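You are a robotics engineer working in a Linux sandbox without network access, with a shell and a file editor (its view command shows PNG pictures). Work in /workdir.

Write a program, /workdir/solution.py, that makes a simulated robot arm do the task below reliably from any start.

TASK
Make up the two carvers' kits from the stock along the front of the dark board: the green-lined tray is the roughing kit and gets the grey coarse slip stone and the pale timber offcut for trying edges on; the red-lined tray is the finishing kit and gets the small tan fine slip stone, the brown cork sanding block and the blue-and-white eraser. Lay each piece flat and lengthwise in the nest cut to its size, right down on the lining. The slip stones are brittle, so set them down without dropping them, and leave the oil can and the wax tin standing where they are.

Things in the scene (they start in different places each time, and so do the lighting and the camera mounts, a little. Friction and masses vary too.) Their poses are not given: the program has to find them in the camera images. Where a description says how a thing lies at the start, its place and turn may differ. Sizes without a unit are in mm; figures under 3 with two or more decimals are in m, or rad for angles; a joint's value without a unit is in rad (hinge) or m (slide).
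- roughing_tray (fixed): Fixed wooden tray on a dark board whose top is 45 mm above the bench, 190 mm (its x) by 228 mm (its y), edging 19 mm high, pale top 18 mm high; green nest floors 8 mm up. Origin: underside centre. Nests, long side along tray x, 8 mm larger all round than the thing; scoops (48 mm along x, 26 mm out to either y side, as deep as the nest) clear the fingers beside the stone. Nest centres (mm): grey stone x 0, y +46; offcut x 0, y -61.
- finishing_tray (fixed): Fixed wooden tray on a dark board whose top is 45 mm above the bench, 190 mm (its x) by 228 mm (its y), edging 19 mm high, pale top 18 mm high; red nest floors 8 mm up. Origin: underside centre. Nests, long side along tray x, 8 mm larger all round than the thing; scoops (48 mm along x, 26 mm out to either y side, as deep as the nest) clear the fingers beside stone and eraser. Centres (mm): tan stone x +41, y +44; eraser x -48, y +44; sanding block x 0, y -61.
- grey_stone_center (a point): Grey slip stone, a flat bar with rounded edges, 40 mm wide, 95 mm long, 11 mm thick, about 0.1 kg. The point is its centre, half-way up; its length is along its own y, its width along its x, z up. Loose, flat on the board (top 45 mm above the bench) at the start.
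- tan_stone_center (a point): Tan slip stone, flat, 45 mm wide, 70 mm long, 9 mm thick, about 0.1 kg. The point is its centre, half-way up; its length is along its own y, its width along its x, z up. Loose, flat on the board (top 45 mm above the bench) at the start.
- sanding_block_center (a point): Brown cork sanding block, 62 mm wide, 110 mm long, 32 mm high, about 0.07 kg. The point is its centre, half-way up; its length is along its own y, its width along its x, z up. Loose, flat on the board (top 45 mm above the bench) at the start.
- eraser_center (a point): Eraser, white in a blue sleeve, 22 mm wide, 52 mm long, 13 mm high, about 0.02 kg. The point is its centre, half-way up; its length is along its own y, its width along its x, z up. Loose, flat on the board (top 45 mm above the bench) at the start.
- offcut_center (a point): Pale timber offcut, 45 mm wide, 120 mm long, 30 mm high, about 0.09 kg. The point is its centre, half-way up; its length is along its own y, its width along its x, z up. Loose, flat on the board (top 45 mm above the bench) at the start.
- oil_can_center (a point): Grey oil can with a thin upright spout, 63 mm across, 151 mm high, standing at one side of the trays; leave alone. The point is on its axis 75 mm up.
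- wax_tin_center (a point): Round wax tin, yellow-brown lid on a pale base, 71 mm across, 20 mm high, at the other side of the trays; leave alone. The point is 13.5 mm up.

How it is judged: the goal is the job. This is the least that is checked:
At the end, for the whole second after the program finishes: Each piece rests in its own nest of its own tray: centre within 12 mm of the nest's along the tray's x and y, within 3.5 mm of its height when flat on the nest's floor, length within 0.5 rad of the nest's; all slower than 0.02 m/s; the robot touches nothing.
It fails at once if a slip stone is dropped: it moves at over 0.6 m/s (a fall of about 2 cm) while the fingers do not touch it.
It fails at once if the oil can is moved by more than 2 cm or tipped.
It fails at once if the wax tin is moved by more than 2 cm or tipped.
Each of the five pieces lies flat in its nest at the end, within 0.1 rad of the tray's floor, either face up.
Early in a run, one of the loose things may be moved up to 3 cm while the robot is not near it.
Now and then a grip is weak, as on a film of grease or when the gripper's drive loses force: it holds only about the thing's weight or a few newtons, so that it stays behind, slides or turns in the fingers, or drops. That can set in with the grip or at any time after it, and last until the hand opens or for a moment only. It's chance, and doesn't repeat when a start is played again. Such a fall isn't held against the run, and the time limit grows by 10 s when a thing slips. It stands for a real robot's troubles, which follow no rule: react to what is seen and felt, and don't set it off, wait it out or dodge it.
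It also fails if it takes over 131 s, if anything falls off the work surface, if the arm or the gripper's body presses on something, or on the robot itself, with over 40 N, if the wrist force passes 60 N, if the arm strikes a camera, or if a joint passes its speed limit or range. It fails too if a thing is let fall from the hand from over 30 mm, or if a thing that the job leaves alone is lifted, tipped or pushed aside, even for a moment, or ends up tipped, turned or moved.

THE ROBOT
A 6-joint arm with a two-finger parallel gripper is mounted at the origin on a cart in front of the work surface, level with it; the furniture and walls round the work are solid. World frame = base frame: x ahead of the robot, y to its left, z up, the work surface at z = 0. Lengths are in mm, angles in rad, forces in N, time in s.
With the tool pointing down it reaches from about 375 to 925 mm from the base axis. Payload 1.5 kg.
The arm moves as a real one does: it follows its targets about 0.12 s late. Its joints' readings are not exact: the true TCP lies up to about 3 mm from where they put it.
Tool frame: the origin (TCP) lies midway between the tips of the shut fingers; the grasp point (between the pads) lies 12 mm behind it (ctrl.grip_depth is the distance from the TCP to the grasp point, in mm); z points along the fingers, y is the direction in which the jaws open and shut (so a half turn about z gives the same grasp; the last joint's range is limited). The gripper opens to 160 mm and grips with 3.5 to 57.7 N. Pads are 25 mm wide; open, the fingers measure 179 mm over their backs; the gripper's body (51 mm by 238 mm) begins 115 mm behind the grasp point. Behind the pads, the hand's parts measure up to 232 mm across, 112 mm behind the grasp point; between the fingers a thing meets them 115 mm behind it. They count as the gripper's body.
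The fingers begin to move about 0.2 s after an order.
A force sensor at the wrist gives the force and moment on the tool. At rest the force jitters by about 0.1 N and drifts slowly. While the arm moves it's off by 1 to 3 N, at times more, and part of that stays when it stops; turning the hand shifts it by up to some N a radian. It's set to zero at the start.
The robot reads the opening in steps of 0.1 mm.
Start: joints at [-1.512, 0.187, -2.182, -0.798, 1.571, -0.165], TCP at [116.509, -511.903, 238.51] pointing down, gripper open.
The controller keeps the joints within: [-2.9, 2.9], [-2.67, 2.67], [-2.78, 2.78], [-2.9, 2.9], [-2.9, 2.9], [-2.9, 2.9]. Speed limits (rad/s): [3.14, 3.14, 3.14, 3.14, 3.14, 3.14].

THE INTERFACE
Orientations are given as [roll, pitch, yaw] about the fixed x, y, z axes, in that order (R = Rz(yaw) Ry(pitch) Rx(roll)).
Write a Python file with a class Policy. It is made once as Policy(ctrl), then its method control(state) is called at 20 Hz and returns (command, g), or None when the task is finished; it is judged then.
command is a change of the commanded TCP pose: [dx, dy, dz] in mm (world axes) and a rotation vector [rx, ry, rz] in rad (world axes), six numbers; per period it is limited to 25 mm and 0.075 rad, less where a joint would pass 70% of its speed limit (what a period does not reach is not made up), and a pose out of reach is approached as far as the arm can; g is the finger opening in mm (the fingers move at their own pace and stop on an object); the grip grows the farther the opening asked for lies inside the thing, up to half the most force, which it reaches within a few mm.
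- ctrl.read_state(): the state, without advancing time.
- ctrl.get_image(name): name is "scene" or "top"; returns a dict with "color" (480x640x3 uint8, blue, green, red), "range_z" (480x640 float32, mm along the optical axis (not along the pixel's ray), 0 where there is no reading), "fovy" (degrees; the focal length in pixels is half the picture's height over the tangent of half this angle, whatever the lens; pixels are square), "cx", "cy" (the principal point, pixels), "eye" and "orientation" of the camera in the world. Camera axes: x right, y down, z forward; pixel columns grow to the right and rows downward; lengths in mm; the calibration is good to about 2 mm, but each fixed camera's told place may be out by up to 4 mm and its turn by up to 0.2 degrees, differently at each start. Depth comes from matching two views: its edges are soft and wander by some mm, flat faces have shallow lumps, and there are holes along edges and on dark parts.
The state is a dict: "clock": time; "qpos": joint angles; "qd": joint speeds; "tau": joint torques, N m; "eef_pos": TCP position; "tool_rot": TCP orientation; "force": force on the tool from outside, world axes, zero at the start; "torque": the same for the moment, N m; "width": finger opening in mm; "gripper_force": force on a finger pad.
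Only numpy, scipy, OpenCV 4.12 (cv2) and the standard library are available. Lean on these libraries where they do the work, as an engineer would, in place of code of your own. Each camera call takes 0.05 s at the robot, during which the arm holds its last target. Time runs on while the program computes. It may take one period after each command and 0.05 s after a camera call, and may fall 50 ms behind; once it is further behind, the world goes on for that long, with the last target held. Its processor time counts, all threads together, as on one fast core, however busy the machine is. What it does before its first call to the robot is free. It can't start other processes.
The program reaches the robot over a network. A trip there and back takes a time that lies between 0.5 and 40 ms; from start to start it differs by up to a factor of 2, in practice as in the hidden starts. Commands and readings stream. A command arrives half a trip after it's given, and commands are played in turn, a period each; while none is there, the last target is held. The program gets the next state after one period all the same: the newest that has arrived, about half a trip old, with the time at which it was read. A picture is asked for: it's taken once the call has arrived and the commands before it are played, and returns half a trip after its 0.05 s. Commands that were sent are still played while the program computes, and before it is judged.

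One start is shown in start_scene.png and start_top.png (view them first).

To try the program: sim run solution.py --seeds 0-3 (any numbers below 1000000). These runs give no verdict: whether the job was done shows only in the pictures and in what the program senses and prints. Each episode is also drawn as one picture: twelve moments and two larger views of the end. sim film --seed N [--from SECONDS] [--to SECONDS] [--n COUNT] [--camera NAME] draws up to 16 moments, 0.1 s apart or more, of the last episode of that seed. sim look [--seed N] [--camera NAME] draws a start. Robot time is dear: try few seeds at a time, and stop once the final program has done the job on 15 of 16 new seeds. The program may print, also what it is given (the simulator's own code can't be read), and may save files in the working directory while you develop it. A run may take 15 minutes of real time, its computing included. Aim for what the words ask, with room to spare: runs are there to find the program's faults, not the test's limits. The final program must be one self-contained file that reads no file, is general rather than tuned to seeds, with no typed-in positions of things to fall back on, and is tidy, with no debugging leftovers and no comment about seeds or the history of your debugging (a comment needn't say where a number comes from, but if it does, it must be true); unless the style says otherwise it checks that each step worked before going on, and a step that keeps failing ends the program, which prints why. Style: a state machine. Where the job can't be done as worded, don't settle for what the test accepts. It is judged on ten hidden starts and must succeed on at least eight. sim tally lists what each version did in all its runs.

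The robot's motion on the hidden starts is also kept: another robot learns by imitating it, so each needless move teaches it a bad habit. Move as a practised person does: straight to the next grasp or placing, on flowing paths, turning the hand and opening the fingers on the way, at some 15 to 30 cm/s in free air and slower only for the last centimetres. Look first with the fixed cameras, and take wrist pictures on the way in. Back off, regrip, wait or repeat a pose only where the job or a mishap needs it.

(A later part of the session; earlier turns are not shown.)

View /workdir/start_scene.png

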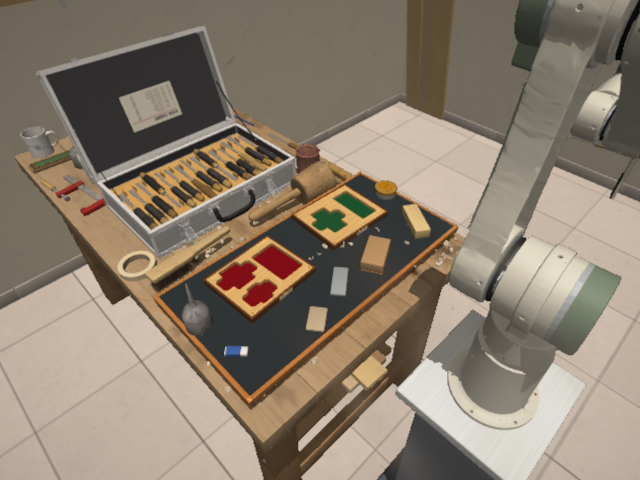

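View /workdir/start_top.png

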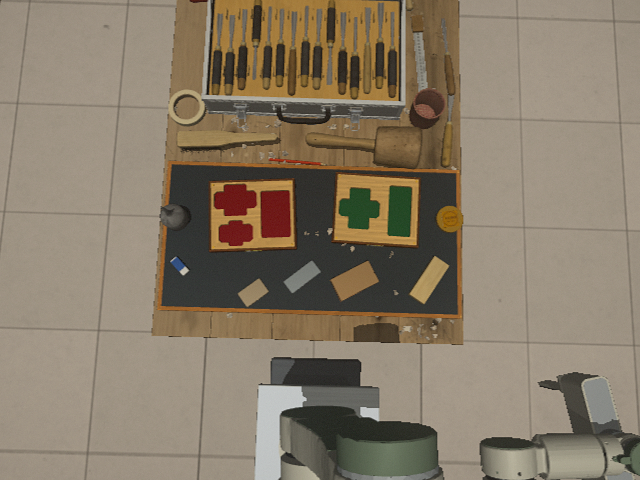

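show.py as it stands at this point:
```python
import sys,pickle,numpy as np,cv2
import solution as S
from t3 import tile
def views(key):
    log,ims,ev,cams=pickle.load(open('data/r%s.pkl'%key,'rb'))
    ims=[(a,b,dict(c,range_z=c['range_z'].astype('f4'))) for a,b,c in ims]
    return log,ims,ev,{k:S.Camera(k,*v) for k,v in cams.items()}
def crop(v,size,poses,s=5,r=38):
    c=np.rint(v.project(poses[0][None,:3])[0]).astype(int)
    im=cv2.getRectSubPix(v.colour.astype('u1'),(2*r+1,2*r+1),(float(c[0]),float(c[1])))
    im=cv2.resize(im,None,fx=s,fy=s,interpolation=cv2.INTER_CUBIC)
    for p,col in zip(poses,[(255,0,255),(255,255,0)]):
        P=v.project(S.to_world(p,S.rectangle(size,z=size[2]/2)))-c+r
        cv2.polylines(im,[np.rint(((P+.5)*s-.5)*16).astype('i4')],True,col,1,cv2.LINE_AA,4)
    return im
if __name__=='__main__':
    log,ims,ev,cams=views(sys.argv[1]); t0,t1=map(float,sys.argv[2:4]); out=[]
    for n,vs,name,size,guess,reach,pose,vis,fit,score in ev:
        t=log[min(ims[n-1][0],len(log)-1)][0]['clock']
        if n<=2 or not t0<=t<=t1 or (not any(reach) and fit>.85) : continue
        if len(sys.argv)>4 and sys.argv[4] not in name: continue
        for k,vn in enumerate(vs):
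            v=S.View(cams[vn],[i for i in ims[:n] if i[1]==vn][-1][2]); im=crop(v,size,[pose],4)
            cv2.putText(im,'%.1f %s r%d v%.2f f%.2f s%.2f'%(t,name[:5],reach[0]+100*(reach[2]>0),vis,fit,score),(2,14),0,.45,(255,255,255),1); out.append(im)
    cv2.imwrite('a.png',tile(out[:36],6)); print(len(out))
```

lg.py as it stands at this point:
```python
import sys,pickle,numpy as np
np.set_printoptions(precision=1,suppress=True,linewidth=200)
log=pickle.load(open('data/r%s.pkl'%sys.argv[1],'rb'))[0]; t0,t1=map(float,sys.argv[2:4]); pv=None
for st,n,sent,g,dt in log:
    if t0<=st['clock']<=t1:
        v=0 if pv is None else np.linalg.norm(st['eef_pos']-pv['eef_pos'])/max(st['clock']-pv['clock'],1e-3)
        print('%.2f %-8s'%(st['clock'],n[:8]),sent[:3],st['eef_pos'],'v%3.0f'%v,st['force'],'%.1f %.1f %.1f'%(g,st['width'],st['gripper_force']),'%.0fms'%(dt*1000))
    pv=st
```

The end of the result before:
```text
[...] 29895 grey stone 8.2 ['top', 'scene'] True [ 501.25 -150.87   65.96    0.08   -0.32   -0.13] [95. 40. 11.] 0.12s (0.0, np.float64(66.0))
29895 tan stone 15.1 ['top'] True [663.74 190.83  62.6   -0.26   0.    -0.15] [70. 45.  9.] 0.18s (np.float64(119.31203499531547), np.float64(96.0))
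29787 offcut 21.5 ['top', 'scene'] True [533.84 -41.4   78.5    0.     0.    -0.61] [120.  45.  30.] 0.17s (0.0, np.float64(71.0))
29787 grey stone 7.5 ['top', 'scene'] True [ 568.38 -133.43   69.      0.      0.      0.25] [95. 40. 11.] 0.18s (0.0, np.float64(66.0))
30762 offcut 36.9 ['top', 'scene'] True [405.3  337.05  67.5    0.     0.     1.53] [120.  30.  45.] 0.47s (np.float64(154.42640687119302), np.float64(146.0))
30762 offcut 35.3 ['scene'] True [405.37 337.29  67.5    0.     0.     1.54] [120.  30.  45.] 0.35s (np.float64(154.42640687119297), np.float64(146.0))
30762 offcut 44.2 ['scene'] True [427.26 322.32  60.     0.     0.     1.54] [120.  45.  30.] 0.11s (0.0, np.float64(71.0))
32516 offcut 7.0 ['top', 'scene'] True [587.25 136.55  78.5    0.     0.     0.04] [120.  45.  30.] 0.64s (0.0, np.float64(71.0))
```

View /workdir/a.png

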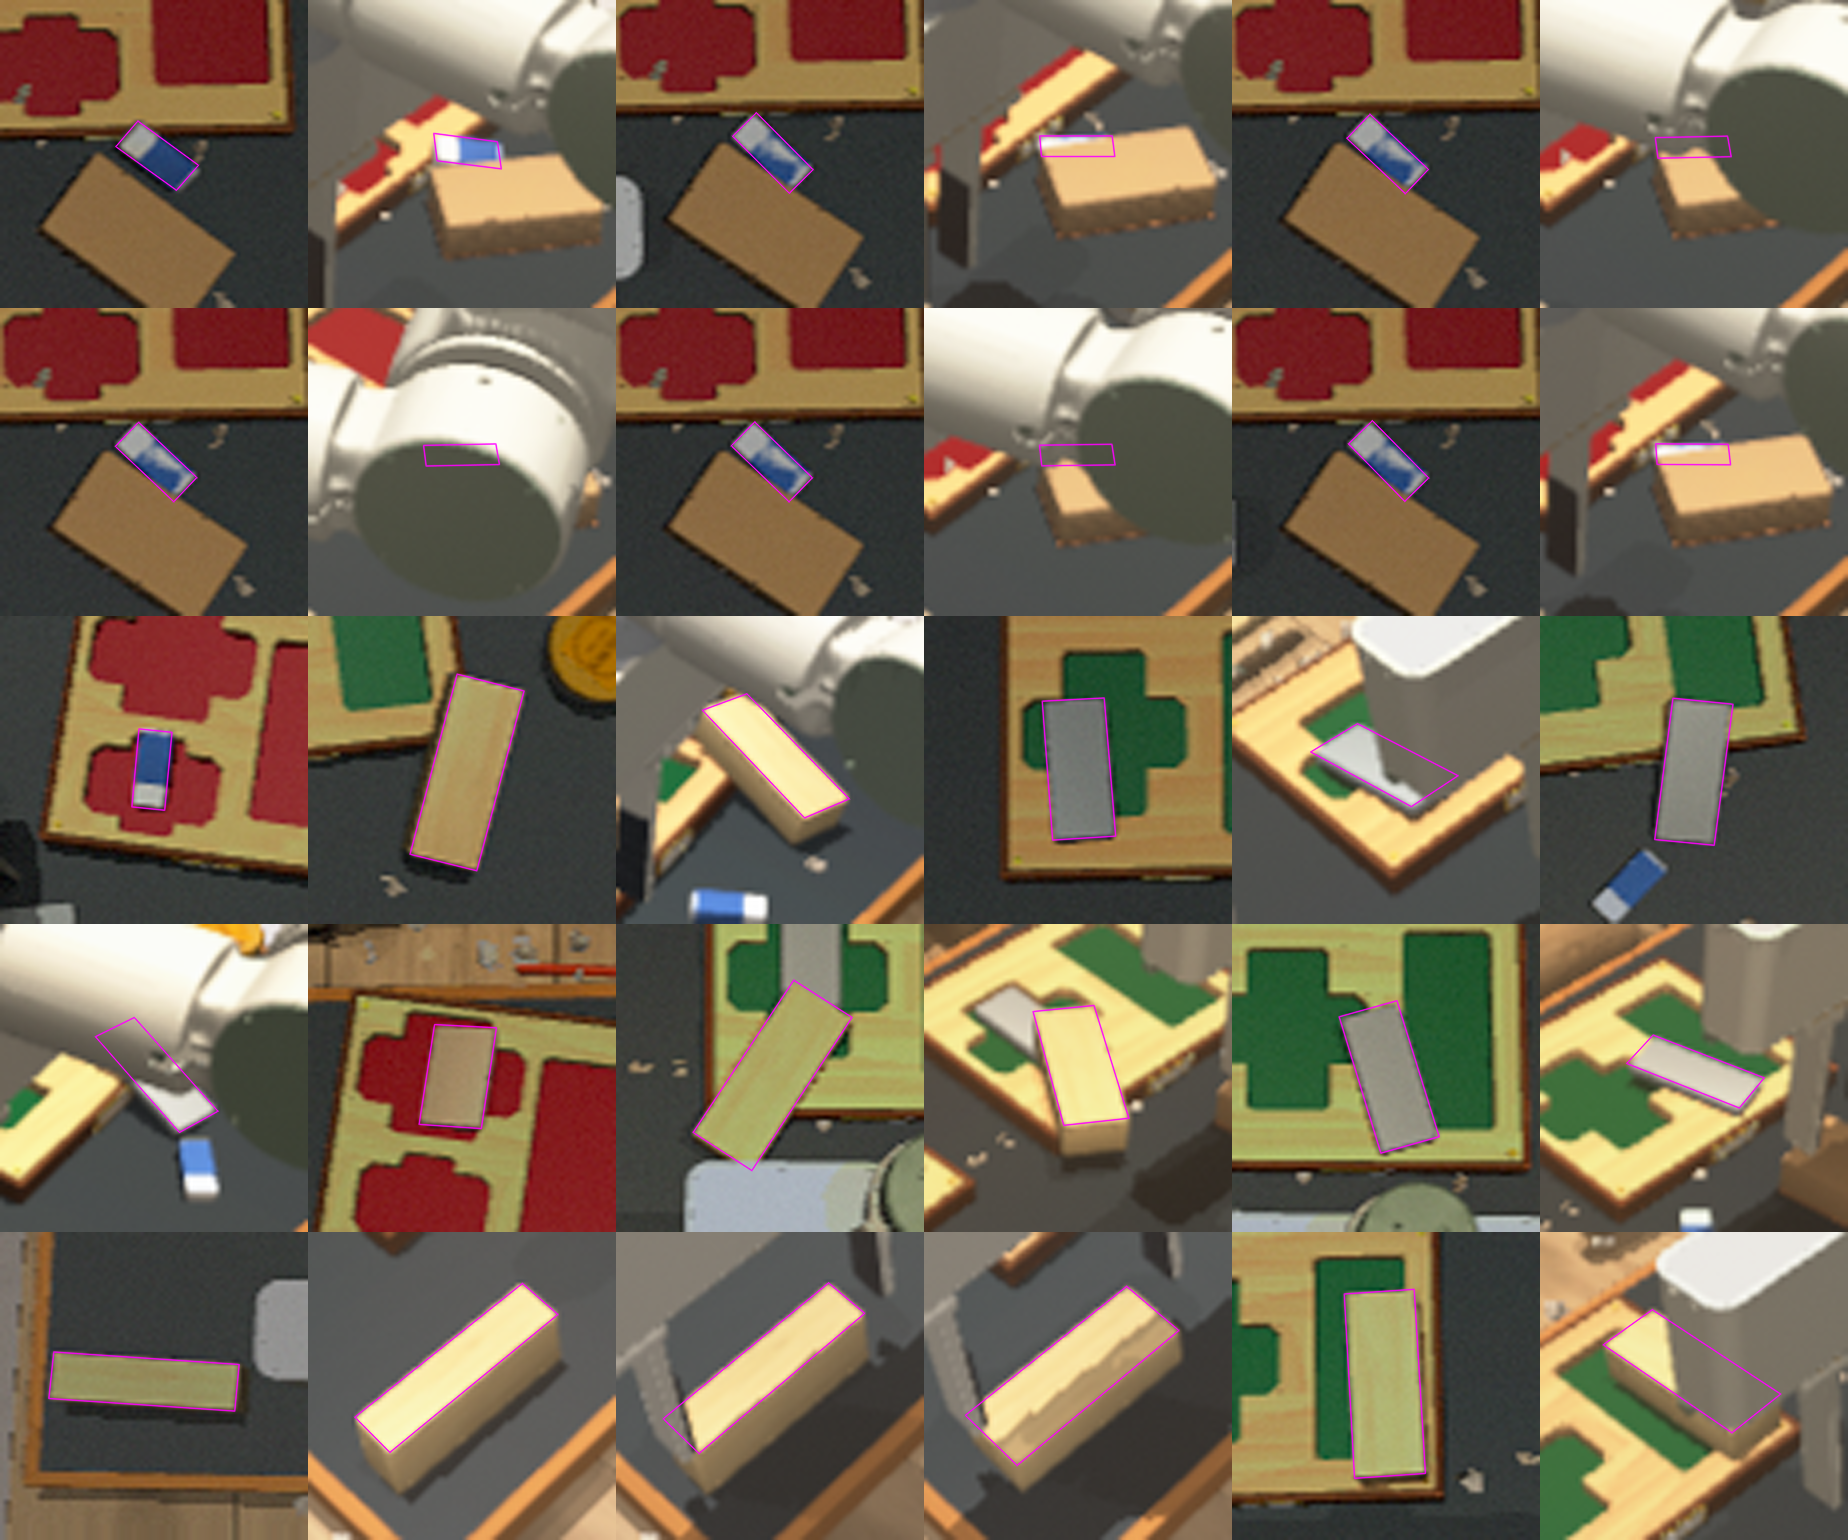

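```bash
cd /workdir; rm data/r3211* data/r3233* data/r3079*; sim run dev3.py --seeds 10-13 | grep -v "held\|seen .* err"
```

```bash
cd /workdir; wc solution.py; sed -n '/^# -* motion/,$p' solution.py
```

```text
seed 10: ran (45.54 s, 1.39 s of it while the program computed)
  peaks (forces smoothed over 0.04 s; joint_speed as a share of its limit): {'wrist_N': 19.64, 'joint_speed': 0.45}
  printed:
    0.0 reach eraser [ 388.57 -316.11   46.5     0.      0.     -0.05] cost 0 open 48 
      INJECT drop eraser 0.54 t 4.3
    4.8 s: the eraser slipped from the fingers
    5.0 search
    6.6 s: the sanding block has been moved
    6.6 reach offcut [409.15 175.31  61.     0.     0.    -0.98] cost 0 open 71 
      INJECT drop offcut 0.70 t 10.1
    10.6 s: the offcut slipped from the fingers
    10.8 search
    12.2 reach offcut [552.   145.73  77.01  -0.     0.14  -0.27] cost 0 open 71 
          16.5 early -0.1 F 28.8
    16.8 reach eraser [ 482.93 -185.8    46.5     0.      0.     -0.06] cost 4 open 48 
          21.4 early -0.2 F 28.8
    21.7 reach grey stone [454.3   29.61  46.5    0.     0.     0.89] cost 0 open 66 
      INJECT drop grey stone 0.66 t 24.9
    25.4 s: the grey stone slipped from the fingers
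    25.6 search
    27.1 reach grey stone [543.99 214.9   65.     0.     0.     0.19] cost 0 open 66 
          31.0 early -0.1 F 28.8
    31.2 reach sanding block [397.62 334.02  63.     0.     0.     1.54] cost 0 open 88 
          37.6 early -0.3 F 28.9
    37.8 reach tan stone [ 421.83 -147.15   46.5     0.      0.      0.41] cost 0 open 71 
          42.3 early -0.6 F 28.8
    44.1 s: both kits are made up
    KEY 31142 [('grey', [1.4, 0.01, -0.01]), ('offc', [-0.0, 1.06, -0.01]), ('tan ', [0.94, -1.28, -0.0]), ('eras', [7.24, 0.89, -0.02]), ('sand', [-1.93, 0.57, -0.01])]
seed 11: ran (41.21 s, 0.97 s of it while the program computed)
  peaks (forces smoothed over 0.04 s; joint_speed as a share of its limit): {'wrist_N': 18.84, 'joint_speed': 0.48}
  printed:
    0.0 reach sanding block [ 409.83 -313.37   63.      0.      0.      0.05] cost 0 open 88 
    2.8 s: the grey stone has been moved
      INJECT drop sanding block 0.49 t 3.6
    4.2 s: the sanding block slipped from the fingers
    4.4 search
    6.0 reach tan stone [429.7   65.68  46.5    0.     0.     0.49] cost 0 open 71 
      INJECT drop tan stone 0.78 t 9.7
    10.2 s: the tan stone slipped from the fingers
    10.4 search
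    12.0 reach tan stone [575.47 -65.55  65.     0.     0.     0.08] cost 0 open 71 
          15.7 early 0.3 F 23.6
    15.9 reach sanding block [ 478.77 -274.92   74.91    0.35   -0.08    0.19] cost 8 open 88 
          20.3 early -0.4 F 28.8
    20.6 reach eraser [ 401.74 -157.21   46.5     0.      0.      0.82] cost 0 open 48 
          24.9 early -0.4 F 28.8
    25.1 reach grey stone [417.81 176.6   46.5    0.     0.     0.2 ] cost 0 open 66 
      INJECT shift (0, 12)
          29.3 early 7.4 F 28.9
    29.3 s: the grey stone touched 7 mm early
          29.6 early 7.4 F 28.9
    29.9 reach offcut [405.25 277.27  61.     0.     0.     0.06] cost 0 open 71 
    31.9 s: the grey stone is not down in its nest
          34.4 early -0.4 F 28.9
    34.7 reach grey stone [603.56 227.39  66.65  -0.3    0.14  -0.13] cost 50 open 47 
          38.0 early -0.3 F 28.9
    39.7 s: both kits are made up
    KEY 30096 [('grey', [0.57, -0.41, -0.0]), ('offc', [-1.28, -0.02, -0.01]), ('tan ', [-0.34, -0.76, -0.0]), ('eras', [0.8, -1.45, -0.02]), ('sand', [-0.34, -0.59, -0.02])]
seed 12: ran (51.86 s, 0.77 s of it while the program computed)
  peaks (forces smoothed over 0.04 s; joint_speed as a share of its limit): {'wrist_N': 18.8, 'joint_speed': 0.55}
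  printed:
    0.0 reach offcut [ 409.77 -277.34   61.      0.      0.     -1.12] cost 0 open 71 
    2.8 s: the tan stone has been moved
          6.3 early -0.4 F 28.9
    6.5 reach sanding block [407.25 100.4   63.     0.     0.     0.41] cost 0 open 88 
          11.4 early -0.8 F 23.8
    11.7 reach tan stone [435.95 -73.15  46.5    0.     0.     0.28] cost 0 open 71 
      INJECT drop tan stone 0.72 t 15.1
    15.6 s: the tan stone slipped from the fingers
    15.9 search
    17.5 reach tan stone [582.46 -50.07  65.     0.     0.     0.06] cost 0 open 71 
          21.2 early 0.4 F 28.7
    21.4 reach eraser [390.77 195.09  46.5    0.     0.    -1.19] cost 0 open 48 
      INJECT drop eraser 0.26 t 24.6
    25.1 s: the eraser slipped from the fingers
    25.4 search
    25.8 reach eraser [390.89 112.6   46.5    0.     0.    -0.99] cost 0 open 48 
          30.1 early -0.5 F 28.8
    30.4 reach grey stone [422.5  316.05  51.67   0.    -0.3    1.41] cost 18 open 66 
      INJECT shift (0, 12)
          35.2 early 9.3 F 28.8
    35.2 s: the grey stone touched 9 mm early
          35.6 early 9.3 F 28.9
    37.2 s: the grey stone is not down in its nest
    37.2 reach grey stone [609.91 238.86  65.87  -0.    -0.     1.68] cost 119 open 121 RESTAGE
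          42.3 early 0.4 F 28.9
    42.6 search
    44.0 reach grey stone [440.79 227.45  51.67   0.    -0.3    0.15] cost 18 open 66 
          48.7 early -0.6 F 28.8
    50.4 s: both kits are made up
    KEY 30460 [('grey', [1.93, -0.35, -0.03]), ('offc', [-0.33, -0.96, -0.02]), ('tan ', [1.42, -1.53, 0.01]), ('eras', [-0.82, -1.23, -0.01]), ('sand', [-2.48, 0.78, -0.0])]
seed 13: ran (45.38 s, 1.01 s of it while the program computed)
  peaks (forces smoothed over 0.04 s; joint_speed as a share of its limit): {'wrist_N': 23.15, 'joint_speed': 0.61}
  printed:
    0.0 reach grey stone [ 414.13 -308.41   46.5     0.      0.      0.69] cost 0 open 66 
    3.7 s: the sanding block has been moved
      INJECT drop grey stone 0.84 t 5.0
    5.5 s: the grey stone slipped from the fingers
    5.8 search
    7.2 reach grey stone [ 547.04 -118.58   63.64   -0.15    0.12    0.01] cost 12 open 58 
          10.9 early -1.8 F 12.6
    11.2 reach sanding block [ 412.56 -173.08   63.      0.      0.      1.33] cost 0 open 88 
      INJECT drop sanding block 0.32 t 14.4
    14.9 s: the sanding block slipped from the fingers
    15.2 search
    16.6 reach sanding block [453.02 -67.4   76.95  -0.19  -0.18   1.04] cost 0 open 88 
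          21.8 early -0.2 F 28.9
    22.0 reach eraser [459.34  75.65  46.5    0.     0.    -1.09] cost 0 open 48 
          26.8 early -0.5 F 28.8
    27.0 reach tan stone [460.6  216.89  46.5    0.     0.    -0.15] cost 0 open 71 
          31.1 early -0.5 F 28.8
    31.4 reach offcut [420.26 346.01  61.     0.     0.    -0.61] cost 0 open 71 
      INJECT shift (0, -12)
          36.7 early 9.7 F 28.9
    36.7 s: the offcut touched 10 mm early
          36.7 early 9.7 F 28.9
    38.3 s: the offcut is not down in its nest
    38.3 reach offcut [ 587.62 -193.76   73.73    0.26    0.      0.14] cost 14 open 57 
          42.3 early -0.4 F 28.9
    43.9 s: both kits are made up
    KEY 32274 [('grey', [1.49, -1.33, -0.0]), ('offc', [0.68, -0.35, -0.02]), ('tan ', [0.81, 0.05, 0.01]), ('eras', [-0.47, -0.91, -0.01]), ('sand', [0.03, -0.6, -0.01])]
seed 10 drawn, picture: /workdir/pics/film_22_10.png
seed 11 drawn, picture: /workdir/pics/film_22_11.png
seed 12 drawn, picture: /workdir/pics/film_22_12.png
seed 13 drawn, picture: /workdir/pics/film_22_13.png
4 run
```

```text
 1338  7147 62751 solution.py
# ---------------------------------------------------------------- motion

class Stroke:
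    """A smooth change of pose: the speed rises, holds and falls again."""

    def __init__(self, change, duration, ramp, start=0.0):
        self.change, self.duration, self.start = np.asarray(change, float), duration, start
        self.times = np.linspace(0, duration, 80)
        edge = np.minimum(self.times, duration - self.times) / min(ramp, duration / 2)
        speed = 1 - np.cos(np.pi * np.minimum(edge, 1))
        self.shares = np.r_[0, np.cumsum(speed[1:] + speed[:-1])]
        self.shares /= self.shares[-1]

    @classmethod
    def at_speed(cls, change, speed, ramp):
        full = max(np.linalg.norm(change[:3]) / speed, np.linalg.norm(change[3:]) / TURN_SPEED)
        duration = full + ramp if full > ramp else 2 * np.sqrt(full * ramp)
        return cls(change, max(duration, 2 * PERIOD), ramp)

    @classmethod
    def landing(cls, drop):
        """A descent that slows down well before its last centimetre."""
        tail = min(9.0, drop / 2)
        stroke = cls.at_speed(vertical(tail - drop), DESCENT_SPEED, 0.45)
        if drop > 1:
            ease = cls(vertical(-tail), 0.6, 0.25, start=max(stroke.duration - 0.3, 0))
            times = np.linspace(0, ease.end, 80)
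            stroke.shares = ((drop - tail) * stroke.share(times) + tail * ease.share(times)) / drop
            stroke.times, stroke.duration = times, ease.end
        stroke.change = vertical(-drop)
        return stroke

    @property
    def end(self):
        return self.start + self.duration

    def share(self, time):
        return np.interp(time - self.start, self.times, self.shares)

    def time_of(self, share):
        """How long after its start the given share of the change is made."""
        return np.interp(share, self.shares, self.times)


def vertical(dz):
    return np.array([0, 0, dz, 0, 0, 0], float)


@dataclass
class Placing:
    """A laid piece's centre is expected at axes @ (centre - spot) = effect @ (the arm's offset)."""
    spot: np.ndarray
    axes: np.ndarray        # rows: along the piece and across it
    effect: np.ndarray


class Arm:
    """Plays overlapping strokes. Poses are in the cameras' world unless said otherwise."""

    def __init__(self, state):
        self.sent = flat_pose(START_TCP, START_TCP[2], state["tool_rot"][2])
        self.base = self.sent.copy()
        self.strokes = []
        self.time = 0.0
        self.offset = np.zeros(6)           # the hand's place as seen and felt, less its reading
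        self.doubt = np.eye(2) * 3.0 ** 2   # covariance of that offset's x and y
        self.knows_height = False           # the fingertips have felt the board

    def measured(self, state):
        axes = Rotation.from_euler("xyz", state["tool_rot"]).as_matrix() * [1, -1, -1]
        return pose_of(state["eef_pos"], axes) + self.offset

    def planned(self, time):
        return self.base + self.offset + sum(s.change * s.share(time) for s in self.strokes)

    @property
    def goal(self):
        return self.planned(np.inf)

    @property
    def end(self):
        return max([stroke.end for stroke in self.strokes], default=self.time)

    def add(self, stroke, start):
        stroke.start = start
        self.strokes.append(stroke)
        return stroke

    def halt(self, z=None):
        """Drop the plan: hold the height, or go to z at once, and coast to a stop sideways."""
        here = self.planned(self.time)
        velocity = (here - self.planned(self.time - PERIOD)) / PERIOD
        velocity[2] = 0
        self.base, self.strokes = here - self.offset, []
        if z is not None:
            self.base[2] = z - self.offset[2]
        if np.any(velocity):
            braking = 0.25
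            coast = self.add(Stroke(velocity * braking, 2 * braking, braking), self.time - braking)
            self.base -= coast.change / 2

    def believe(self, state):
        """Take the measured pose for the commanded one, after the arm failed to follow."""
        self.sent = self.measured(state) - self.offset
        self.base, self.strokes = self.sent.copy(), []

    def learn_offset(self, placing, seen):
        """Compare where a piece was seen with where the hand's readings say it was laid."""
        error = placing.axes @ (seen[:2] - placing.spot) - placing.effect @ self.offset[:2]
        if np.abs(error).max() < 15:
            spread = placing.effect @ self.doubt @ placing.effect.T + 1.5 ** 2 * np.eye(2)
            gain = self.doubt @ placing.effect.T @ np.linalg.inv(spread)
            self.offset[:2] += gain @ error
            self.doubt += 0.7 ** 2 * np.eye(2) - gain @ placing.effect @ self.doubt

    def command(self):
        self.time += PERIOD
        step = self.planned(self.time) - self.offset - self.sent
        step /= max(1, np.linalg.norm(step[:3]) / 20, np.linalg.norm(step[3:]) / 0.07)
        turn = Rotation.from_matrix(matrix(self.sent + step) @ matrix(self.sent).T).as_rotvec()
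        self.sent = self.sent + step
        return np.r_[step[:3], turn]

    def travel(self, goal, terrain, shape, short=0.0, plumb=18.0):
        """Rise, cross and descend in one curve that keeps the shape's points clear of the terrain.

        The last `plumb` mm go straight down and end `short` mm above the goal.
        Returns the crossing and the descent.
        """
        start = self.goal
        change = (goal - start) * [1, 1, 0, 1, 1, 1]
        shares = np.unique(np.r_[np.linspace(0, 1, 25), np.geomspace(0.004, 0.04, 4),
                                 1 - np.geomspace(0.004, 0.04, 4)])
        cross = Stroke.at_speed(change, TRAVEL_SPEED, 0.5)
        times = cross.time_of(shares)
        sideways = np.r_[-change[1], change[0], 0, 0, 0, 0] / max(np.linalg.norm(change[:2]), 1)
        routes = []
        for bulge in (0, 45, -45, 90, -90):
            out = Stroke(bulge * sideways, cross.duration / 2, cross.duration)
            swing = out.share(times) - out.share(times - out.duration)
            poses = start + np.outer(shares, change) + np.outer(swing, out.change)
            heights = self.safe_heights(poses, terrain, shape, goal[2], plumb)
            cramped = max(0, MIN_REACH - np.linalg.norm(poses[:, :2], axis=1).min())
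            routes.append((heights.max() + 0.5 * abs(bulge) + 3 * cramped, out, heights))
            if routes[0][0] < BOARD_Z + 85:
                break
        _, out, heights = min(routes, key=lambda route: route[0])

        end_z = goal[2] + short
        cruise = max(heights.max() + 4, start[2], end_z)
        rise = Stroke.at_speed(vertical(cruise - start[2]), RISE_SPEED, 0.35)
        descent = Stroke.landing(cruise - end_z)
        risen = rise.time_of((heights - start[2]) / max(cruise - start[2], 1e-6))
        sunk = descent.time_of((cruise - heights) / max(cruise - end_z, 1e-6))
        self.add(rise, self.time)
        self.add(cross, self.time + max(0, (risen - times).max()))
        self.add(out, cross.start)
        self.add(Stroke(-out.change, out.duration, cross.duration), out.end)
        self.add(descent, max(cross.start + (times - sunk).max(), rise.end - 0.1))
        return cross, descent

    @staticmethod
    def safe_heights(poses, terrain, shape, goal_z, plumb):
        """The least height of the hand at each pose; the headroom fades close to either end."""
        points = to_world(poses, shape)
        touching = (terrain.at(points) - points[..., 2]).max(axis=1) + poses[:, 2]
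        gone, to_go = (np.linalg.norm(points - points[end], axis=-1).max(axis=1) for end in (0, -1))
        from_ends = np.minimum(gone, to_go)
        heights = np.where(from_ends > 1, touching + np.minimum(HEADROOM, 5 * from_ends), 0)
        arriving = (to_go > 1) & (to_go < 30) & (plumb > 0)
        return np.maximum(heights, arriving * (goal_z + np.minimum(plumb, 5 * to_go)))


# ---------------------------------------------------------------- the state machine

class Policy:
    """Each state is a generator that yields once a period and returns the next state.

    survey -> choose -> reach -> grip -> carry -> set_down -> release -> choose ... -> inspect
    A piece that is missed, slips or is not where it should be leads to search, then to choose.
    """

    def __init__(self, ctrl):
        self.ctrl = ctrl
        self.state = ctrl.read_state()
        self.arm = Arm(self.state)
        self.opening = self.state["width"]
        self.scene = None
        self.piece = None           # the piece being worked on
        self.grasp = None
        self.in_hand = None         # its pose in the hand's frame while it is held
        self.held_width = None
        self.free_force = np.zeros(3)
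        self.machine = self.run()

    def control(self, state):
        self.state = state
        try:
            next(self.machine)
        except StopIteration:
            return None
        return self.arm.command(), self.opening

    def run(self):
        current = self.survey
        try:
            while current:
                current = yield from current()
        except GiveUp as reason:
            self.report(f"giving up: {reason}")

    # ---- states

    def survey(self):
        """Find the trays, the pieces and the things to leave alone."""
        for _ in range(3):
            try:
                self.scene = Scene({name: self.ctrl.get_image(name) for name in ("top", "scene")})
                return self.choose
            except GiveUp as reason:
                trouble = reason
                yield from self.wait(0.3)
        raise trouble

    def choose(self):
        """Take a piece already begun, or else the nearest; hemmed-in ones wait for more room."""
        yield from ()
        if any(piece.lost for piece in self.scene.pieces):
            return self.search
        waiting = [piece for piece in self.scene.pieces if not piece.seated]
        if not waiting:
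            return self.inspect
        plans = [(piece, plan_grasp(self.scene, piece)) for piece in waiting]
        plans = [(piece, grasp) for piece, grasp in plans if grasp]
        if not plans:
            self.piece = waiting[0]
            self.report(f"there is no room for the fingers at the {self.piece.name}")
            self.count_try()
            for piece in waiting:
                piece.lost = True
            return self.search
        self.piece, self.grasp = min(plans, key=lambda plan: (
            np.linalg.norm((plan[1].hand - self.arm.goal)[:2]) + 12 * plan[1].cost
            - 250 * (plan[0].tries > 0)))
        self.count_try()
        return self.reach

    def reach(self):
        """Bring the open fingers down round the piece, checking on the way that nothing moved."""
        arm, grasp, scene = self.arm, self.grasp, self.scene
        feel = grasp.touch and self.piece.on_board and not arm.knows_height
        widths = sorted([min(self.opening, grasp.opening + 40), grasp.opening])
        cross, descent = arm.travel(grasp.hand, scene.obstacles(),
                                    np.r_[finger_tips(*widths), BODY], short=4.0 * feel)
        creep = self.creep_after(descent, 11) if feel else None
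        distance = np.linalg.norm(cross.change[:2])
        looked = distance < 60
        while arm.time < arm.end:
            if arm.time >= min(cross.start + 0.2, descent.start):
                self.opening = grasp.opening
            if not looked and (1 - cross.share(arm.time)) * distance < 35:
                looked = True
                moved = self.follow(self.view("scene"))
                if any(np.linalg.norm((piece.pose - grasp.hand)[:2]) < 130 for piece in moved):
                    arm.halt()
                    return self.choose
            low = feel and arm.time > creep.start
            if self.pushed(TOUCH_FORCE if low else BUMP_FORCE) and arm.time > descent.start:
                return self.fingertips_landed
            yield
        return self.grip

    def fingertips_landed(self):
        """Lift the tips just off what they touched, or back off if they met something too soon."""
        arm = self.arm
        z = self.hand()[2]
        early = z - (self.grasp.hand[2] - TIP_GAP)
        if early > 4.5:
            self.report(f"the fingers met something on the way to the {self.piece.name}")
            arm.halt(z + 8)
            self.piece.lost = True
            yield
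            return self.search
        arm.halt(z + TIP_GAP)
        if self.piece.on_board and not arm.knows_height:
            arm.offset[2] -= early
            arm.knows_height = True
        return self.grip

    def grip(self):
        """Close the fingers and check the width; meanwhile look over the other pieces."""
        arm, piece, grasp = self.arm, self.piece, self.grasp
        self.opening = grasp.width - 6
        widths = [self.state["width"]]
        yield
        yield
        view = self.view("top")
        self.follow(view, but=piece)
        self.verify([view], [other for other in self.scene.pieces
                             if other.seated and not other.confirmed])
        while len(widths) < 30 and (widths[-1] > widths[0] - 1 or widths[-2] - widths[-1] > 0.3):
            yield
            widths.append(self.state["width"])
        hand = self.hand()
        if np.linalg.norm((hand - arm.goal)[:3]) > 6:
            arm.believe(self.state)
        if abs(widths[-1] - grasp.width) > 3.5:
            self.report(f"the fingers closed to {widths[-1]:.1f} mm on the {piece.name}")
            piece.misses += 1
            return self.let_go_and_search
        piece.misses = 0
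        self.held_width = widths[-1]
        self.opening = self.held_width - SQUEEZE
        self.in_hand = pose_of((piece.pose - hand)[:3] @ matrix(grasp.hand) * [1, 0, 1],
                               matrix(grasp.hand).T @ matrix(piece.pose))
        return self.carry

    def carry(self):
        """Carry the piece low to its target and down until it touches."""
        arm, piece = self.arm, self.piece
        length, width, height = piece.size
        load = np.concatenate([grid(np.linspace(-0.5, 0.5, 7) * length,
                                    np.linspace(-0.5, 0.5, 4) * width, z * height)
                               for z in (-0.5, 0.5)])
        shape = np.r_[to_world(self.in_hand, load), BODY,
                      finger_tips(self.held_width, self.held_width)]
        _, descent = arm.travel(self.placing_pose(), self.scene.obstacles(piece), shape, short=3.0)
        creep = self.creep_after(descent, 5.5)
        while arm.time < arm.end + 0.15:
            if self.slipped():
                return self.let_go_and_search
            limit = (TOUCH_FORCE if arm.time > creep.start - 0.15 else
                     2 * TOUCH_FORCE if arm.time > descent.start else BUMP_FORCE)
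            if self.pushed(limit):
                break
            yield
        arm.halt(self.hand()[2] + 0.2)
        if np.linalg.norm((self.hand() - self.placing_pose())[:2]) > 7:
            return self.lift_clear
        return self.press_level if self.above_target() > 2.5 else self.release

    def lift_clear(self):
        """The held piece caught on something short of its target: lift it and go on from there."""
        self.report(f"the {self.piece.name} caught on something")
        self.count_try()
        self.arm.add(Stroke(vertical(20), 0.4, 0.2), self.arm.time)
        yield from self.wait(0.5)
        return self.carry

    def press_level(self):
        """The piece touched too soon, having slid or turned in the fingers: ease it down."""
        arm, early = self.arm, self.above_target()
        self.report(f"the {self.piece.name} touched {early:.0f} mm early")
        arm.add(Stroke(vertical(-early), early / (1.5 * CREEP_SPEED) + 0.1, 0.1), arm.time)
        while arm.time < arm.end + 0.15 and self.force()[2] < PRESS_FORCE:
            if self.slipped():
                return self.let_go_and_search
            yield
        arm.halt(self.hand()[2] + 0.2)
        return self.release

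    def release(self):
        """Open the fingers a little and note how the piece was laid."""
        piece, target = self.piece, self.grasp.target
        piece.seated, piece.confirmed = target is piece.nest, False
        if piece.seated and piece.on_board:
            axes = matrix(target)[:2, :2].T
            picked_along = matrix(piece.pose)[:2, 0]
            effect = axes - [picked_along, [0, 0]]
            spot = (to_world(self.hand(), self.in_hand[None, :3])[0, :2]
                    - axes.T @ effect @ self.arm.offset[:2])
            piece.placing = Placing(spot, axes, effect)
        piece.size, piece.lost = piece.flat_size, not piece.seated
        piece.pose = flat_pose(target, target[2], target[5])
        self.opening = self.held_width + 2 * RELEASE_GAP
        for _ in range(30):
            yield
            if self.state["width"] > self.held_width + 1:
                return self.choose
        raise GiveUp("the fingers do not open")

    def let_go_and_search(self):
        """The piece is not properly in the hand: stop and open the fingers."""
        z = self.hand()[2]
        self.arm.halt(np.clip(self.arm.planned(self.arm.time)[2], z + 4, z + 20))
        self.opening = max(self.state["width"], self.grasp.width) + 2 * RELEASE_GAP
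        self.piece.lost = True
        self.piece.pose = np.r_[self.hand()[:2], self.piece.pose[2:]]
        yield from self.wait(0.25)
        return self.search

    def search(self):
        """Look for lost pieces: first from where the hand is, then with the arm out of the way."""
        scene, here = self.scene, self.arm.goal
        lost = [piece for piece in scene.pieces if piece.lost]
        if all(scene.terrain([], grow=15).at(piece.pose) <= BOARD_Z for piece in lost):
            yield from self.move_to(flat_pose(here, max(here[2], BOARD_Z + 60), here[5]))
            view = self.view("scene")
            if all([scene.search_board(view, piece) for piece in lost]):
                return self.choose
        for lookout, least_fit in zip(self.lookouts(lost[0].pose), (GOOD_FIT, 0.6, 0.5)):
            yield from self.move_to(lookout)
            views = [self.view("top"), self.view("scene")]
            for piece in scene.pieces:
                if piece.lost:
                    scene.search_everywhere(views, piece, least_fit)
            self.follow(views[0])
            self.verify(views, [piece for piece in scene.pieces if piece.seated])
            lost = [piece for piece in scene.pieces if piece.lost]
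            if not lost:
                return self.choose
        raise GiveUp(f"the {lost[0].name} is nowhere to be seen")

    def inspect(self):
        """Draw the hand back from the trays and see that every piece is in its nest."""
        pieces = self.scene.pieces
        for lookout in self.lookouts(self.arm.goal):
            yield from self.move_to(lookout)
            self.verify([self.view("top"), self.view("scene")], pieces)
            if not all(piece.seated for piece in pieces):
                return self.choose
            if all(piece.confirmed for piece in pieces):
                self.report("both kits are made up")
                return None
        unseen = [piece.name for piece in pieces if not piece.confirmed]
        raise GiveUp(f"the {unseen[0]} was laid in its nest but cannot be seen there")

    # ---- helpers

    def report(self, text):
        print(f"{self.state['clock']:.1f} s: {text}")

    def count_try(self):
        self.piece.tries += 1
        if self.piece.tries > MAX_TRIES:
            raise GiveUp(f"the {self.piece.name} is not in its nest after {MAX_TRIES} tries")

    def lookouts(self, place):
        """Poses that leave a place in the top camera's sight: drawn back from it, or well aside."""
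        x = MIN_REACH + 30
        side = -1 if place[1] > self.scene.board[:, 1].mean() else 1
        asides = (0, 250, 420) if place[0] > x + 150 else (240, 340, 440)
        yaw = self.piece.nest[5] if self.piece else 0.0
        return [flat_pose((x, place[1] + side * aside), BOARD_Z + 100, yaw) for aside in asides]

    def wait(self, seconds):
        for _ in range(round(seconds / PERIOD)):
            yield

    def move_to(self, goal):
        shape = np.r_[finger_tips(self.opening, self.opening), BODY]
        self.arm.travel(goal, self.scene.obstacles(), shape, plumb=0)
        while self.arm.time < self.arm.end + 0.1:
            yield

    def creep_after(self, descent, depth):
        """Let a descent run on slowly, to feel for contact."""
        return self.arm.add(Stroke(vertical(-depth), depth / CREEP_SPEED + 0.1, 0.1),
                            descent.end - 0.2)

    def view(self, name):
        return self.scene.view(name, self.ctrl.get_image(name))

    def hand(self):
        return self.arm.measured(self.state)

    def placing_pose(self):
        """The hand's pose that puts the held piece on its target."""
        target = self.grasp.target
        axes = matrix(target) @ matrix(self.in_hand).T
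        return pose_of(target[:3] - axes @ self.in_hand[:3], axes)

    def above_target(self):
        return self.hand()[2] - self.placing_pose()[2]

    def force(self):
        return self.state["force"] - self.free_force

    def pushed(self, limit):
        """Is something pushing on the hand? The sensor's drift is followed while nothing is."""
        force = self.force()
        if np.linalg.norm(force) < TOUCH_FORCE:
            self.free_force += 0.08 * force
        return force[2] > limit or np.linalg.norm(force) > limit + 6

    def slipped(self):
        gone = self.state["width"] < self.held_width - 0.6 * SQUEEZE
        if gone:
            self.report(f"the {self.piece.name} slipped from the fingers")
        return gone

    def verify(self, views, pieces):
        """Check laid pieces; where they came to lie also shows where the hand really is."""
        for piece in pieces:
            before = piece.pose
            self.scene.verify(views, piece)
            if piece.placing and piece.pose is not before:
                self.arm.learn_offset(piece.placing, piece.pose)
                piece.placing = None
            if not piece.seated:
                self.report(f"the {piece.name} is not down in its nest")

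    def follow(self, view, but=None):
        """Check the pieces that wait on the board, and return those that have been moved."""
        moved = [piece for piece in self.scene.pieces if piece is not but and piece.on_board
                 and not piece.lost and self.scene.follow(view, piece)]
        for piece in moved:
            self.report(f"the {piece.name} has been moved")
        return moved
```

```bash
cd /workdir; python3 - <<'E'
from show import *
import glob
np.set_printoptions(precision=2,suppress=True,linewidth=200)
log,ims,ev,cams=views('31142')
for n,vs,name,size,guess,reach,pose,vis,fit,score in ev:
    t=log[min(ims[n-1][0],len(log)-1)][0]['clock']
    if 5<t<28 and name=='eraser' and size[1]==22: print('%.1f'%t,vs,guess[[0,1,2,5]],reach[:3],pose,'%.2f %.2f %.2f'%(vis,fit,score))
R=[]
for f in glob.glob('data/r*.pkl'):
    try: log,ims,ev,cams=views(f[6:-4])
    except Exception: continue
    for n,vs,name,size,guess,reach,pose,vis,fit,score in ev:
        k=min(ims[n-1][0],len(log)-1)
        if n<38 and log[k][1]=='reach' and vs==['scene'] and not any(reach) and np.linalg.norm(log[k][2][:2]-guess[:2])<55: R.append((round(float(vis),2),round(float(fit),2),name[:3],int(guess[1])))
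print(len(R),sorted(R)[:25]); print(sorted(R,key=lambda r:r[1])[:15])
E
python3 lg.py 31142 18.3 21.8 | awk 'NR%3==0'; python3 show.py 31142 16 25 eraser
```

View /workdir/a.png

```text
6.6 ['top'] [ 508.13 -139.45   51.5    -0.05] (0, 0, 0) [ 508.13 -139.45   51.5     0.      0.     -0.05] 1.00 0.12 0.51
6.6 ['top'] [ 477.39 -187.19   48.76   -0.05] (0, 0, 0) [ 477.39 -187.19   48.76    0.      0.     -0.05] 1.00 1.00 1.41
6.6 ['top', 'scene'] [ 477.39 -187.19   48.76   -0.05] (12, 12, 9) [ 477.76 -186.     49.99   -0.04   -0.11   -0.04] 1.00 1.00 1.41
6.6 ['top', 'scene'] [ 477.76 -186.     51.5    -0.04] (7, 7, 0) [ 476.8  -185.5    51.5     0.      0.     -0.06] 1.00 1.00 1.36
6.6 ['top'] [451.99 401.39  43.1   -0.34] (0, 0, 0) [451.99 401.39  43.1    0.     0.    -0.34] 0.93 0.24 0.87
6.6 ['top'] [377.22 395.45  45.36   0.54] (0, 0, 0) [377.22 395.45  45.36   0.     0.     0.54] 0.77 0.22 0.70
6.6 ['top'] [667.41 388.5   42.93   0.44] (0, 0, 0) [667.41 388.5   42.93   0.     0.     0.44] 1.00 0.00 0.55
6.6 ['top'] [ 476.8  -185.5    51.5    -0.06] (0, 0, 0) [ 476.8  -185.5    51.5     0.      0.     -0.06] 1.00 1.00 1.48
6.6 ['top'] [ 476.8  -185.5    51.5    -0.06] (12, 12, 0) [ 477.   -185.5    51.5     0.      0.     -0.05] 1.00 1.00 1.48
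7.7 ['scene'] [ 477.   -185.5    51.5    -0.05] (0, 0, 0) [ 477.   -185.5    51.5     0.      0.     -0.05] 0.29 0.91 0.73
9.0 ['top'] [ 477.   -185.5    51.5    -0.05] (0, 0, 0) [ 477.   -185.5    51.5     0.      0.     -0.05] 1.00 1.00 1.49
9.0 ['top'] [ 477.   -185.5    51.5    -0.05] (12, 12, 0) [ 477.   -185.5    51.5     0.      0.     -0.05] 1.00 1.00 1.49
12.2 ['top'] [ 477.   -185.5    51.5    -0.05] (0, 0, 0) [ 477.   -185.5    51.5     0.      0.     -0.05] 1.00 1.00 1.47
12.2 ['top'] [ 477.   -185.5    51.5    -0.05] (12, 12, 0) [ 477.02 -185.5    51.5     0.      0.     -0.05] 1.00 1.00 1.47
13.6 ['scene'] [ 477.02 -185.5    51.5    -0.05] (0, 0, 0) [ 477.02 -185.5    51.5     0.      0.     -0.05] 1.00 1.00 1.23
14.6 ['top'] [ 477.02 -185.5    51.5    -0.05] (0, 0, 0) [ 477.02 -185.5    51.5     0.      0.     -0.05] 1.00 1.00 1.48
14.6 ['top'] [ 477.02 -185.5    51.5    -0.05] (12, 12, 0) [ 476.94 -185.46   51.5     0.      0.     -0.06] 1.00 1.00 1.48
18.3 ['scene'] [ 476.94 -185.46   51.5    -0.06] (0, 0, 0) [ 476.94 -185.46   51.5     0.      0.     -0.06] 1.00 1.00 1.19
23.7 ['top'] [553.62 -72.7   59.5    0.05] (9, 9, 0) [560.76 -77.38  59.5    0.     0.    -0.1 ] 0.70 0.73 1.06
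27.1 ['top'] [553.62 -72.7   59.5    0.05] (9, 9, 0) [554.33 -72.04  59.5    0.     0.     0.02] 1.00 1.00 1.49
54 [(0.53, 1.0, 'era', 43), (0.57, 0.95, 'tan', 335), (0.6, 1.0, 'san', -313), (0.75, 0.98, 'off', -277), (0.84, 1.0, 'san', -132), (0.87, 0.28, 'off', -284), (0.88, 1.0, 'san', -173), (0.89, 0.95, 'san', 3), (0.89, 1.0, 'gre', -308), (0.9, 1.0, 'san', -117), (0.92, 0.23, 'gre', -288), (0.92, 1.0, 'gre', 316), (0.92, 1.0, 'gre', 325), (0.92, 1.0, 'off', 226), (0.92, 1.0, 'san', -127), (0.92, 1.0, 'san', 86), (0.92, 1.0, 'san', 334), (0.92, 1.0, 'san', 339), (0.93, 0.94, 'off', 144), (0.94, 1.0, 'off', 277), (0.94, 1.0, 'san', -142), (0.95, 0.84, 'era', -109), (0.96, 1.0, 'off', -247), (0.96, 1.0, 'off', 175), (0.96, 1.0, 'tan', 216)]
[(0.92, 0.23, 'gre', -288), (0.87, 0.28, 'off', -284), (1.0, 0.82, 'era', 112), (0.95, 0.84, 'era', -109), (1.0, 0.87, 'era', -268), (1.0, 0.91, 'era', -316), (1.0, 0.94, 'era', -20), (0.93, 0.94, 'off', 144), (0.89, 0.95, 'san', 3), (0.57, 0.95, 'tan', 335), (1.0, 0.95, 'era', 75), (1.0, 0.97, 'era', -107), (0.75, 0.98, 'off', -277), (1.0, 0.98, 'era', -157), (1.0, 0.99, 'era', 28)]
18.46 reach    [ 485.2 -179.8   68.1] [ 491.9 -159.1   87. ] v117 [-1.6  0.3 -0.8] 48.0 48.0 0.0 0ms
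18.61 reach    [ 483.  -185.7   55.4] [ 486.8 -178.2   72. ] v182 [-0.1 -1.  -0.6] 48.0 48.0 0.0 0ms
18.76 reach    [ 482.9 -185.8   50.1] [ 482.6 -185.6   56.7] v 81 [-0.2 -0.6 -1.3] 48.0 48.0 0.0 0ms
18.91 reach    [ 482.9 -185.8   46.8] [ 482.8 -185.8   50.8] v 25 [-0.3 -0.3 -0.1] 48.0 48.0 0.0 0ms
19.06 reach    [ 482.9 -185.8   46.1] [ 482.9 -185.8   47.6] v 22 [-0.  -0.1 -0.1] 48.0 48.0 0.0 0ms
19.21 grip     [ 482.9 -185.8   46.1] [ 482.7 -185.7   46.3] v  2 [ 0.  -0.5 -0.2] 16.0 48.0 0.0 48ms
19.43 grip     [ 482.9 -185.8   46.1] [ 483.  -185.9   46.4] v  1 [ 0.1 -0.5 -0. ] 16.0 33.9 0.0 0ms
19.57 carry    [ 482.9 -185.8   46.4] [ 483.  -186.    46.3] v  0 [-0.3 -0.5  1.3] 19.2 21.2 28.8 3ms
19.73 carry    [ 483.1 -185.6   58.1] [ 483.  -185.9   46.4] v  1 [ 0.5 -0.7 -0.3] 19.2 21.2 28.8 0ms
19.88 carry    [ 487.4 -179.1   80.1] [ 481.8 -185.1   54.2] v105 [ 0.2 -0.3 -1.2] 19.2 21.2 28.8 0ms
20.02 carry    [ 501.8 -157.9   86.8] [ 486.6 -180.5   77.3] v172 [-1.4 -2.3  0.6] 19.2 21.2 28.8 0ms
20.18 carry    [ 523.9 -125.3   86.8] [ 500.8 -162.1   88.5] v196 [-0.3 -1.3  0.1] 19.2 21.2 28.8 0ms
20.32 carry    [544.9 -94.3  86.4] [ 520.8 -130.2   88. ] v272 [ 0.6 -0.2 -0.9] 19.2 21.2 28.8 0ms
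20.48 carry    [556.9 -76.5  78.1] [542.5 -98.   87.6] v240 [ 0.7 -0.3  0.5] 19.2 21.2 28.8 0ms
20.62 carry    [559.7 -72.4  66. ] [556.3 -77.9  81. ] v139 [0.9 0.  0.7] 19.2 21.2 28.8 0ms
20.77 carry    [559.7 -72.4  60.8] [557.9 -72.5  66.2] v 93 [ 0.5 -0.5 -1.5] 19.2 21.2 28.8 0ms
20.93 carry    [559.7 -72.4  57.3] [558.4 -72.6  60.1] v 22 [-0.2 -0.5 -0.5] 19.2 21.2 28.8 0ms
21.07 carry    [559.7 -72.4  55.4] [559.6 -73.   58. ] v 18 [-0.1 -0.6 -0. ] 19.2 21.2 28.8 0ms
21.23 carry    [559.7 -72.4  53.9] [559.6 -73.   55.8] v 11 [ 0.1 -0.9 -0.2] 19.2 21.2 28.8 0ms
21.38 carry    [559.7 -72.4  52.4] [559.8 -72.7  54.4] v 10 [ 0.1 -0.7 -0.3] 19.2 21.2 28.8 0ms
21.52 release  [559.7 -72.4  54.4] [559.9 -72.7  54.1] v  0 [-11.1   2.   16.4] 31.2 21.2 28.8 0ms
21.68 reach    [559.7 -72.4  54.6] [560.  -72.5  54.1] v  8 [-0.1 -0.2 -0. ] 31.2 24.5 0.0 5ms
1
```

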